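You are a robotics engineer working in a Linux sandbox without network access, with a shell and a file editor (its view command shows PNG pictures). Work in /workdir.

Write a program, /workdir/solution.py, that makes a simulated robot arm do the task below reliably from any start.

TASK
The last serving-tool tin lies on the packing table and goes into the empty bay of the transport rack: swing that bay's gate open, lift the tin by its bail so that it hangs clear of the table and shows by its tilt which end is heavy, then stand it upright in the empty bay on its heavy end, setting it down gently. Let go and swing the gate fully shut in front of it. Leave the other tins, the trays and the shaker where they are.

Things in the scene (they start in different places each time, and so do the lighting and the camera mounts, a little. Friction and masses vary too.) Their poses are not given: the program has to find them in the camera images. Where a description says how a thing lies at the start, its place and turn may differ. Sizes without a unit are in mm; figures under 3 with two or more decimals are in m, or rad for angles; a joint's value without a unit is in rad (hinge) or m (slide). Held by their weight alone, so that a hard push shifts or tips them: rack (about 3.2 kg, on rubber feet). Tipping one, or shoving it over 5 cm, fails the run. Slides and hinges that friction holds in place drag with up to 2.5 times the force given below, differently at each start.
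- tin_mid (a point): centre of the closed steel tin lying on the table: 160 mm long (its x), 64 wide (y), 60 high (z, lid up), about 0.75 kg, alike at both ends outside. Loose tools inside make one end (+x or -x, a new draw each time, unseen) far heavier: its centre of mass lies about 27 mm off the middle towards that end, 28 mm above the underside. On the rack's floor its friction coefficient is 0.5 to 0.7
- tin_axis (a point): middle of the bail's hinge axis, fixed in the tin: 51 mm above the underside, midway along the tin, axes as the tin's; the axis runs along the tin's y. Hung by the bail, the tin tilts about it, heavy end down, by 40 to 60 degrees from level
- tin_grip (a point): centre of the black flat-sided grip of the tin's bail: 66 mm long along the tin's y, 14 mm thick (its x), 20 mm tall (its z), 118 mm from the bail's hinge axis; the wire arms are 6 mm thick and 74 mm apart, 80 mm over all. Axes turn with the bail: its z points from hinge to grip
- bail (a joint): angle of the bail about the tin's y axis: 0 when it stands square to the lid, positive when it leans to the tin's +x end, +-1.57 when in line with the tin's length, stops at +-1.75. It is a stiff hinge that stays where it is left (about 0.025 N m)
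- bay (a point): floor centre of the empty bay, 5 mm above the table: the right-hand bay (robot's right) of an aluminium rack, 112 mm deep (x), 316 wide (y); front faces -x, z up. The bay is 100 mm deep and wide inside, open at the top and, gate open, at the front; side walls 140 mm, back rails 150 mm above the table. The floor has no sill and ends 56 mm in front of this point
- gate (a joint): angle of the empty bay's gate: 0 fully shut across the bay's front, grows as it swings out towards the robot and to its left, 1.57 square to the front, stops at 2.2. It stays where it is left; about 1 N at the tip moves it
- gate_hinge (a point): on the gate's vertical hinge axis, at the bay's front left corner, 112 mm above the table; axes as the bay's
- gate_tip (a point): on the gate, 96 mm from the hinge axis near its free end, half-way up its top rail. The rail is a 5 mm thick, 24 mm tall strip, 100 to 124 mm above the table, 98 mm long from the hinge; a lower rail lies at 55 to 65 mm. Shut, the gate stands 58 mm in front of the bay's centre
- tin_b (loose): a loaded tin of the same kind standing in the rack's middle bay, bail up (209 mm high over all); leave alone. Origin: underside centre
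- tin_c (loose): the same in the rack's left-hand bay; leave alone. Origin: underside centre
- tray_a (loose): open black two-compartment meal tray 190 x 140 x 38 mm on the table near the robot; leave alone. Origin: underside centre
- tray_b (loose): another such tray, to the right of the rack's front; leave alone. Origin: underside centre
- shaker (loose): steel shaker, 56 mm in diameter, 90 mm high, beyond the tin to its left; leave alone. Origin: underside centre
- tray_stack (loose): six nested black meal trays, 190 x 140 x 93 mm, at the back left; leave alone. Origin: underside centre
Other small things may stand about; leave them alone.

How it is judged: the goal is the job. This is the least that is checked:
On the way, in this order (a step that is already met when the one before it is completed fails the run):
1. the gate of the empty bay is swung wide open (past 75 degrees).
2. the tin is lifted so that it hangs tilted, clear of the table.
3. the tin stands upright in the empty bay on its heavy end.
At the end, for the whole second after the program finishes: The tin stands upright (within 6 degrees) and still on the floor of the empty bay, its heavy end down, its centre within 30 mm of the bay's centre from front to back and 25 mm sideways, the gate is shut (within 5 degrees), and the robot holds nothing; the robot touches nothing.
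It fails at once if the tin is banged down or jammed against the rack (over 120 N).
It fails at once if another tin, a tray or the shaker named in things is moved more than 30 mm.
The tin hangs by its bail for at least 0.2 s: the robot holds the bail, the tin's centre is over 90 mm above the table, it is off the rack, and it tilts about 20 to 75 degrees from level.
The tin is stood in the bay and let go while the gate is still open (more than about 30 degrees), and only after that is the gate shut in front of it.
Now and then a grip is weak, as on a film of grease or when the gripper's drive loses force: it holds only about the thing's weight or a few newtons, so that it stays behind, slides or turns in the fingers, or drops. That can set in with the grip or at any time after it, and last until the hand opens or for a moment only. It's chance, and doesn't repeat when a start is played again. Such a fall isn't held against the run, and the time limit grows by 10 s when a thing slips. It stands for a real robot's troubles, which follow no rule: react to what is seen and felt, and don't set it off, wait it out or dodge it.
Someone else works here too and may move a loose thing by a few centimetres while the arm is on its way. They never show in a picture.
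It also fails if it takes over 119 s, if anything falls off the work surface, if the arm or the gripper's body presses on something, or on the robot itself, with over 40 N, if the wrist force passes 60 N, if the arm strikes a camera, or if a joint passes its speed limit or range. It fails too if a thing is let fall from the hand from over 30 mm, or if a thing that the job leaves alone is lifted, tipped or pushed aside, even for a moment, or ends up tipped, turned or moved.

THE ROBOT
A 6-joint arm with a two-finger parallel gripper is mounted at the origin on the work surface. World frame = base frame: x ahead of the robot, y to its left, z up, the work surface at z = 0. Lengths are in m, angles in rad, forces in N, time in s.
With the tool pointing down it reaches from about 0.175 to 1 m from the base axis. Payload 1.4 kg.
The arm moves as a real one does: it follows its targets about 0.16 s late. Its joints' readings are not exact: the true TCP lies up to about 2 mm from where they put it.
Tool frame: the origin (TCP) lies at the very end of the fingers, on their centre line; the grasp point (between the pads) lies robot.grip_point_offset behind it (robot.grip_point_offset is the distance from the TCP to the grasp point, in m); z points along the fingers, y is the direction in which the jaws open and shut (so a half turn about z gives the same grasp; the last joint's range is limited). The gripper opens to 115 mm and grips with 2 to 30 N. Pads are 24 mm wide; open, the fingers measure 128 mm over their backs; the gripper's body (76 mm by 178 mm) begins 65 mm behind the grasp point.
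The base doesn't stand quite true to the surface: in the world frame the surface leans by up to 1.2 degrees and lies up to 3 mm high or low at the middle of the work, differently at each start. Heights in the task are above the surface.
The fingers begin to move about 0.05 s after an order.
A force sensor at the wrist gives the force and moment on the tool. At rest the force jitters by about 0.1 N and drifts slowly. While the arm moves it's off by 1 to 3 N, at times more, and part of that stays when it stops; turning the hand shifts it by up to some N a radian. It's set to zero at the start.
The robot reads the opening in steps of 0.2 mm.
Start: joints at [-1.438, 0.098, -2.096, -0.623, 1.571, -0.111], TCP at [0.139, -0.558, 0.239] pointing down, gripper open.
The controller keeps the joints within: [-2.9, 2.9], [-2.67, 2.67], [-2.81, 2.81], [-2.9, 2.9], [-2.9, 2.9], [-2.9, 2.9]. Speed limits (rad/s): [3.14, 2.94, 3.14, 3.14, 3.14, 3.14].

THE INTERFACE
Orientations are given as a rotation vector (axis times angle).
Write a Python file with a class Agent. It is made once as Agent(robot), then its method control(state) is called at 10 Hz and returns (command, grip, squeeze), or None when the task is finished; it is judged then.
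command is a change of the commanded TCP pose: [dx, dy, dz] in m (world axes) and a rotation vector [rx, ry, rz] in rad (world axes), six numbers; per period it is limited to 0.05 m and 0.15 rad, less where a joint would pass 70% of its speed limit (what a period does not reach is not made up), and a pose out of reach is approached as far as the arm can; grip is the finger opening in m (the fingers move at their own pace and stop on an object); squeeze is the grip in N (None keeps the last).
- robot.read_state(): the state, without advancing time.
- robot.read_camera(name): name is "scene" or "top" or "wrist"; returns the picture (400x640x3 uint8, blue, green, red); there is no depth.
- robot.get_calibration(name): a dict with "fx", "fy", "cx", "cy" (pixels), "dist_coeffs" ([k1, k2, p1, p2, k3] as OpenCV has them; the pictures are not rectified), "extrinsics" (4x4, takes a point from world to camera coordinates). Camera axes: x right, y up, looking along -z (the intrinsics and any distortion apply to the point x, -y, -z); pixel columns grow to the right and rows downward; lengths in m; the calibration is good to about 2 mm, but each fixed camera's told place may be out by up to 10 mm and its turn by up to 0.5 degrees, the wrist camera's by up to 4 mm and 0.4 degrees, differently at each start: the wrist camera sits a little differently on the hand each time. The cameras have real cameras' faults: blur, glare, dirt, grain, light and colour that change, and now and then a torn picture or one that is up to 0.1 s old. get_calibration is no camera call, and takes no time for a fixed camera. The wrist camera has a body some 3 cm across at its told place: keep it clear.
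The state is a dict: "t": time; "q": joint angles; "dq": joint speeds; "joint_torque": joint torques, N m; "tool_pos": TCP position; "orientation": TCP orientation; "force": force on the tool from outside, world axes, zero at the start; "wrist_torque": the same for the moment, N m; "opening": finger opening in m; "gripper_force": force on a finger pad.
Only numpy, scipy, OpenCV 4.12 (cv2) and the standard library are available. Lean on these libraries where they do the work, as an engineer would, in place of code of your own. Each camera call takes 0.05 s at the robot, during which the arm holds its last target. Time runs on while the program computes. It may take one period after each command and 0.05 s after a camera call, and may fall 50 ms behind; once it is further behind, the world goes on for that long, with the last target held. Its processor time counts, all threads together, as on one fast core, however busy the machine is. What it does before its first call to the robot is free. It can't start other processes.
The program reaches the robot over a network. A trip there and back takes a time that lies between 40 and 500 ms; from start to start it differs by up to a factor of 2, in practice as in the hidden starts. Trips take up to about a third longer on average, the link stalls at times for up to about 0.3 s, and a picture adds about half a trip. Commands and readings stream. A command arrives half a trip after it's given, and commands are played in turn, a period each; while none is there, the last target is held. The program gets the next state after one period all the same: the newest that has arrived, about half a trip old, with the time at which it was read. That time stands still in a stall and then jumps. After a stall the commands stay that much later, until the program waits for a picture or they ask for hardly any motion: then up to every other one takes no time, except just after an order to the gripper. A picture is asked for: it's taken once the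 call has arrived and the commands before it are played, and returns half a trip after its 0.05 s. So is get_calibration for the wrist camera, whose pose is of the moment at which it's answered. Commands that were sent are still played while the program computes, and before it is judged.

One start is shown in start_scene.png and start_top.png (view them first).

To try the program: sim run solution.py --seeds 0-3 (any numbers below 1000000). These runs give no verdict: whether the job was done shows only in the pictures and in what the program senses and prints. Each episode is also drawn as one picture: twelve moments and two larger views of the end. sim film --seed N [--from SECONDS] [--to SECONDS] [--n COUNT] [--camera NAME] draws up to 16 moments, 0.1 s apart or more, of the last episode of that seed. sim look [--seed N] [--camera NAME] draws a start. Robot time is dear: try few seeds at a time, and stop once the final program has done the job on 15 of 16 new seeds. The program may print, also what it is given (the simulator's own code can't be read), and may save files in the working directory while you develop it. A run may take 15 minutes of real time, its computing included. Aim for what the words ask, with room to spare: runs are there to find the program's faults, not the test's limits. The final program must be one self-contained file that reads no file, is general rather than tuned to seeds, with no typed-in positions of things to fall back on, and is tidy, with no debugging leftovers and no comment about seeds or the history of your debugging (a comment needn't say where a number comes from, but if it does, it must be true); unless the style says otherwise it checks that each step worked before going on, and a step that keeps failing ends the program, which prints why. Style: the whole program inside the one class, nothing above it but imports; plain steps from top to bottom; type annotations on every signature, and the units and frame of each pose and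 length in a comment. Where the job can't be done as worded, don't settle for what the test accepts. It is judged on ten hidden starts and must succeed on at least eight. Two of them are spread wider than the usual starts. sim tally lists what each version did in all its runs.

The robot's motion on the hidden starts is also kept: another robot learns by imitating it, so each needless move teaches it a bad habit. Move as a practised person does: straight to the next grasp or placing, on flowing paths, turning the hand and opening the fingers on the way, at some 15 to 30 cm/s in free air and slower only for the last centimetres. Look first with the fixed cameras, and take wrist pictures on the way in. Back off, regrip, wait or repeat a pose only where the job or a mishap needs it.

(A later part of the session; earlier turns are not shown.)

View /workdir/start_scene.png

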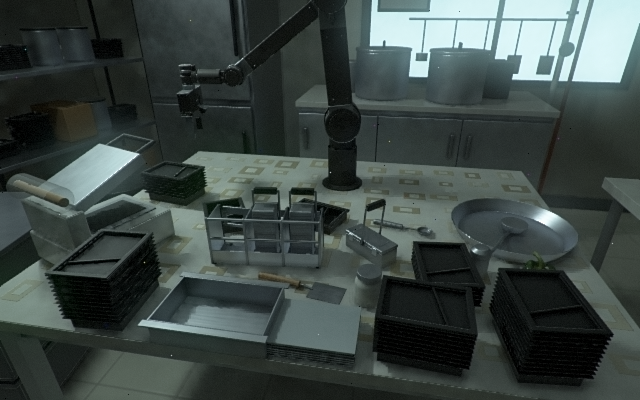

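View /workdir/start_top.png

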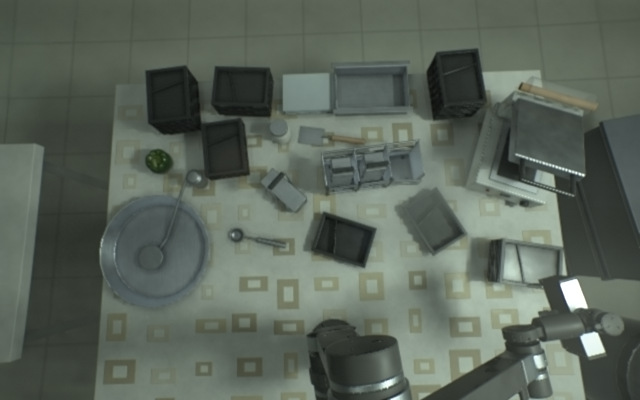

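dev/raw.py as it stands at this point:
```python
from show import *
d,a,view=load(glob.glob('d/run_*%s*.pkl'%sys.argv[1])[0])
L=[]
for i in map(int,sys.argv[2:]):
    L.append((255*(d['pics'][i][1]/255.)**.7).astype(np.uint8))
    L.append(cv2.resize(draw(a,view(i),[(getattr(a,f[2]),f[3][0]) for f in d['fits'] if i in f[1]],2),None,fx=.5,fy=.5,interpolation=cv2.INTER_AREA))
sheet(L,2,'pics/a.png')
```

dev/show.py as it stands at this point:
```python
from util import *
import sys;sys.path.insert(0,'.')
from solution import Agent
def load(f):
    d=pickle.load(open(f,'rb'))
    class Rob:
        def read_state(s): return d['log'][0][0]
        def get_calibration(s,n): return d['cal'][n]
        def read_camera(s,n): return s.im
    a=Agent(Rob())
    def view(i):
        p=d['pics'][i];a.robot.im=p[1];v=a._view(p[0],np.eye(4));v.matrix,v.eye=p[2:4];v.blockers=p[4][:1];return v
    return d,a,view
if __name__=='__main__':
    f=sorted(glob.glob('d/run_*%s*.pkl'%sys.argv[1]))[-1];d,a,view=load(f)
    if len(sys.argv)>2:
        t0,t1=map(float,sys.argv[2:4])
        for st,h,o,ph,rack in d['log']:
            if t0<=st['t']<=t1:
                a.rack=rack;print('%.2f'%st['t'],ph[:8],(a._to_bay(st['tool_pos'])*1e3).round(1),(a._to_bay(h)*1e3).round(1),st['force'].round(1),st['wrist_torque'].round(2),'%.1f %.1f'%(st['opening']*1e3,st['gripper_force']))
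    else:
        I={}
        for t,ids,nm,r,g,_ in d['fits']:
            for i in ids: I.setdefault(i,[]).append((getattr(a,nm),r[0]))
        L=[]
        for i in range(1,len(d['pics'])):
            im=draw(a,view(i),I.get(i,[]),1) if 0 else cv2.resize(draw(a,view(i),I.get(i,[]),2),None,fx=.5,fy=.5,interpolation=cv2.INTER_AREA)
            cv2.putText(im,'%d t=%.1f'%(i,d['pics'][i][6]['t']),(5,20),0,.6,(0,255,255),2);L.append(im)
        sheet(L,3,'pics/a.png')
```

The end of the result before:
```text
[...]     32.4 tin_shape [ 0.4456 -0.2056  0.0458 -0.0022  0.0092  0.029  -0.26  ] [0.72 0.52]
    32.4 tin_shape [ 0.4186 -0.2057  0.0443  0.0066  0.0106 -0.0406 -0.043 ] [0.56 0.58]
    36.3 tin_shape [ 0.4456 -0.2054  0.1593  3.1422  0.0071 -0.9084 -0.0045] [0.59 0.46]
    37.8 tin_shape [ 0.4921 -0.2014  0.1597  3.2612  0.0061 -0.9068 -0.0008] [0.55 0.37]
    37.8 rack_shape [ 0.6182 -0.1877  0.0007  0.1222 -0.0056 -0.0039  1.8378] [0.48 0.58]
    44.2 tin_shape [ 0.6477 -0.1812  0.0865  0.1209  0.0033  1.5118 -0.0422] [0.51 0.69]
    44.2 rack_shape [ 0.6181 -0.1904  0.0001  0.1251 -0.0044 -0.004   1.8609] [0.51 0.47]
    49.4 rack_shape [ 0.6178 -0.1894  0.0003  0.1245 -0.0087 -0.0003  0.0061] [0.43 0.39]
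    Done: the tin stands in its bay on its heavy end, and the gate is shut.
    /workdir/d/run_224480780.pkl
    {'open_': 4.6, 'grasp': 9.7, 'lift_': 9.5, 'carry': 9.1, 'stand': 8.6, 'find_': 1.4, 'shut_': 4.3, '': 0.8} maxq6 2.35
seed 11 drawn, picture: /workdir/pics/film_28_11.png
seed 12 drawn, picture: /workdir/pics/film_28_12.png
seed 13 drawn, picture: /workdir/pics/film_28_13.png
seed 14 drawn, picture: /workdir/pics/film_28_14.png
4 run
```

```bash
cd /workdir; python3 dev/raw.py 8427 7 8 9; cp pics/a.png pics/b.png; python3 dev/raw.py 9922 7 8 9 10 12; python3 dev/show.py 0780 26.3 32.5
```

View /workdir/pics/b.png

View /workdir/pics/a.png

```text
26.54 _grasp_b [-268.7   12.3  242.5] [-272.3   12.9  231.5] [ 0.4  0.3 -0. ] [0.03 0.02 0.  ] 60.0 0.0
26.64 _grasp_b [-268.7   12.3  242.5] [-276.8   13.5  218.5] [0.6 0.4 0.1] [ 0.01  0.01 -0.01] 60.0 0.0
26.73 _grasp_b [-268.7   12.2  242.5] [-281.5   14.2  204.7] [ 0.2  0.1 -0.1] [ 0.03  0.   -0.  ] 55.5 0.0
26.83 _grasp_b [-269.1   12.   241.3] [-286.3   14.9  190.8] [-0.2 -0.   0.4] [0.02 0.   0.  ] 42.7 0.0
26.93 _grasp_b [-271.    12.   235.4] [-291.1   15.5  177. ] [-0.2 -0.2  0.7] [ 0.01 -0.02  0.  ] 40.4 0.0
27.02 _grasp_b [-274.7   12.8  224.9] [-295.9   16.2  163.2] [0.3 0.1 0.2] [ 0.02 -0.   -0.01] 40.1 0.0
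27.12 _grasp_b [-279.6   13.8  211.1] [-300.7   16.9  149.4] [0.7 0.  0.6] [ 0.03  0.   -0.  ] 39.9 0.0
27.24 _grasp_b [-285.3   14.7  194.8] [-305.4   17.5  135.5] [ 0.4 -0.1 -0.2] [ 0.02 -0.   -0.  ] 39.9 0.0
27.33 _grasp_b [-289.6   15.3  182.2] [-309.9   18.2  121.6] [1.4 0.4 0.6] [ 0.02  0.   -0.  ] 39.9 0.0
27.43 _grasp_b [-294.4   15.9  168.5] [-313.1   18.6  107.4] [-0.2  0.7  0.6] [ 0.02  0.01 -0.01] 39.9 0.0
27.54 _grasp_b [-299.6   16.6  153.6] [-314.4   18.9   96.6] [0.5 0.2 0.2] [ 0.03 -0.01 -0.  ] 39.9 0.0
27.62 _grasp_b [-303.5   17.1  142.1] [-314.7   18.9   90.9] [ 1.2  1.2 -0.3] [ 0.02  0.01 -0.01] 39.9 0.0
27.73 _grasp_b [-308.3   17.8  127.1] [-314.9   19.    86. ] [-0.9  0.   0.7] [ 0.02  0.01 -0.02] 39.9 0.0
27.84 _grasp_b [-312.2   18.5  112.1] [-315.    19.    81.1] [-0.8  0.7 -0.3] [ 0.02  0.01 -0.  ] 39.9 0.0
27.94 _grasp_b [-314.8   19.5   99.9] [-315.1   19.    76.2] [-0.9  0.3 -0.4] [0.02 0.02 0.  ] 39.9 0.0
28.04 _grasp_b [-315.8   20.    91.8] [-315.1   19.1   71.4] [ 0.5 -0.2 -0.5] [ 0.02 -0.01 -0.01] 39.9 0.0
28.13 _grasp_b [-315.8   19.6   87.2] [-315.2   19.1   66.5] [ 0.1  0.1 -0.5] [ 0.01 -0.01 -0.  ] 39.9 0.0
28.24 _grasp_b [-315.4   19.1   82.8] [-315.2   19.1   63.7] [ 0.2  0.7 -0.1] [ 0.02  0.01 -0.  ] 39.9 0.0
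28.33 _grasp_b [-315.1   18.8   79. ] [-315.2   19.1   63.7] [-0.5  0.6  1. ] [ 0.02  0.01 -0.02] 39.9 0.0
28.44 _grasp_b [-315.1   18.8   73.8] [-315.2   19.1   63.7] [-0.1  0.1 -0.5] [ 0.02  0.02 -0.01] 39.9 0.0
28.54 _grasp_b [-315.4   19.    68.7] [-315.2   19.1   63.7] [ 0.3  0.4 -0.7] [ 0.03  0.01 -0.02] 39.9 0.0
28.64 _grasp_b [-315.7   19.5   64.7] [-315.2   19.1   63.7] [ 0.3 -0.4 -0.1] [ 0.03 -0.    0.02] 34.6 0.0
28.74 _grasp_b [-315.7   19.6   63.6] [-314.4   19.    66.2] [ 0.4 -0.1 -0.4] [-0.04 -0.05 -0.02] 21.9 4.0
28.84 _grasp_b [-315.7   19.5   63.7] [-311.9   18.8   73.7] [-0.2  0.4 -0.9] [ 0.06  0.15 -0.02] 21.9 4.0
28.93 _grasp_b [-315.6   19.4   63.8] [-307.6   18.3   84.1] [-0.4  0.6 -1. ] [ 0.06  0.2  -0.02] 21.9 4.0
29.03 _grasp_b [-315.5   19.2   64. ] [-302.4   17.7   94. ] [-0.5  0.6 -0.9] [ 0.07  0.2  -0.01] 22.0 4.1
29.14 _grasp_b [-315.6   19.6   65.3] [-296.3   17.   103.4] [ 1.1 -0.2 -1.8] [-0.06 -0.03 -0.02] 22.0 4.2
29.23 _grasp_b [-314.5   19.8   69.7] [-289.2   16.1  112.2] [-1.1 -0.3 -1.7] [-0.04  0.34 -0.03] 22.3 4.5
29.33 _grasp_b [-311.1   19.2   78.6] [-281.4   15.2  120.2] [-2.1  0.8 -1.2] [ 0.01  0.42 -0.02] 23.1 4.0
29.43 _grasp_b [-305.8   18.    89.4] [-272.9   14.2  127.5] [-1.2  0.5 -1.1] [ 0.03  0.35 -0.02] 23.6 4.0
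29.53 _grasp_b [-299.7   16.9   99.7] [-263.7   13.1  133.9] [-1.6 -0.1 -0.6] [ 0.02  0.38 -0.02] 23.7 4.0
29.63 _grasp_b [-293.1   16.   108.9] [-253.9   12.   139.4] [-1.7 -0.2  0.3] [ 0.01  0.38 -0.01] 23.7 4.0
29.73 _grasp_b [-285.6   15.1  117.3] [-243.7   10.8  143.9] [-1.9  1.   0.4] [ 0.01  0.41 -0.02] 23.6 4.0
29.84 _grasp_b [-276.7   14.   125.6] [-233.1    9.5  147.4] [-1.7 -0.1  0.6] [ 0.01  0.41 -0.02] 23.3 4.0
29.93 _grasp_b [-268.5   13.   131.9] [-222.2    8.2  149.9] [-2.5  0.1  1.1] [ 0.02  0.44 -0.01] 22.8 4.0
30.04 _grasp_b [-257.8   11.7  138.3] [-211.1    6.9  151.3] [-1.7  0.1  1.1] [ 0.02  0.46 -0.01] 22.3 4.0
30.13 _grasp_b [-248.2   10.5  143.1] [-203.3    6.   151.8] [-2.5  0.7  2.5] [ 0.01  0.49 -0.02] 21.7 4.0
30.24 _grasp_b [-236.8    9.3  147.1] [-200.6    5.7  151.9] [-2.9  0.5  2.1] [-0.01  0.46 -0.  ] 21.1 4.0
30.34 _grasp_b [-226.2    8.1  149.6] [-200.6    5.7  151.9] [-3.1  0.7  4.6] [-0.01  0.51 -0.03] 20.5 4.0
30.43 _grasp_b [-216.4    6.7  151.5] [-200.6    5.7  151.9] [-3.6  0.7  9. ] [ 0.07  0.62 -0.  ] 19.7 4.0
30.53 _grasp_b [-206.8    5.3  153. ] [-200.6    5.7  151.9] [-2.2  0.9  8.6] [ 0.08  0.4  -0.  ] 18.5 4.0
30.64 _grasp_b [-201.8    5.4  152.3] [-200.6    5.7  151.9] [ 1.3 -0.2  0.2] [ 0.01 -0.02 -0.01] 22.5 0.0
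30.74 _grasp_b [-201.3    6.3  151. ] [-200.6    5.7  154.7] [ 0.7  0.7 -0.4] [0.02 0.01 0.  ] 36.6 0.0
30.83 _grasp_b [-201.3    6.3  151.1] [-200.5    5.6  163.1] [ 0.2  0.5 -0.1] [ 0.02 -0.    0.  ] 50.9 0.0
30.93 _grasp_b [-201.3    6.2  151.1] [-200.4    5.5  177. ] [ 0.5  0.4 -0. ] [ 0.03  0.01 -0.  ] 58.6 0.0
31.03 _grasp_b [-201.3    6.2  151.5] [-200.2    5.4  195.7] [0.3 0.1 0. ] [ 0.02 -0.   -0.  ] 59.8 0.0
31.14 _grasp_b [-201.4    6.2  153.3] [-200.1    5.3  214.4] [0.4 0.1 0.2] [0.01 0.01 0.  ] 60.0 0.0
31.24 _grasp_b [-201.5    6.3  159.1] [-199.9    5.2  228.4] [-0.2  0.8 -0.8] [ 0.03 -0.   -0.  ] 60.0 0.0
31.34 _grasp_b [-201.3    6.1  170.6] [-199.9    5.2  236.7] [-0.5 -0.  -1.2] [ 0.03 -0.02  0.  ] 60.0 0.0
31.43 _grasp_b [-200.9    5.8  185.6] [-199.8    5.1  239.5] [ 0.2  0.8 -0.5] [0.02 0.   0.  ] 60.0 0.0
31.53 _grasp_b [-200.1    5.2  204.7] [-199.8    5.1  239.5] [-1.1  0.4  0.2] [ 0.02 -0.01 -0.  ] 60.0 0.0
31.63 _grasp_b [-199.4    4.6  222. ] [-199.8    5.1  239.5] [-0.3  0.9 -0.1] [ 0.02  0.01 -0.02] 60.0 0.0
31.74 _grasp_b [-199.1    4.4  234.8] [-199.8    5.1  239.5] [0.  1.  0.6] [ 0.02 -0.   -0.01] 60.0 0.0
31.83 _grasp_b [-199.3    4.5  239.5] [-199.8    5.1  239.5] [ 0.5  1.1 -0.1] [ 0.02  0.   -0.03] 60.0 0.0
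31.93 _grasp_b [-199.9    5.1  239.6] [-199.8    5.1  239.5] [ 0.3  0.4 -0.6] [ 0.01  0.01 -0.01] 60.0 0.0
32.04 _grasp_b [-200.3    5.4  239.2] [-200.5    5.2  236.8] [ 0.2  0.6 -0.4] [ 0.02  0.02 -0.  ] 60.0 0.0
```

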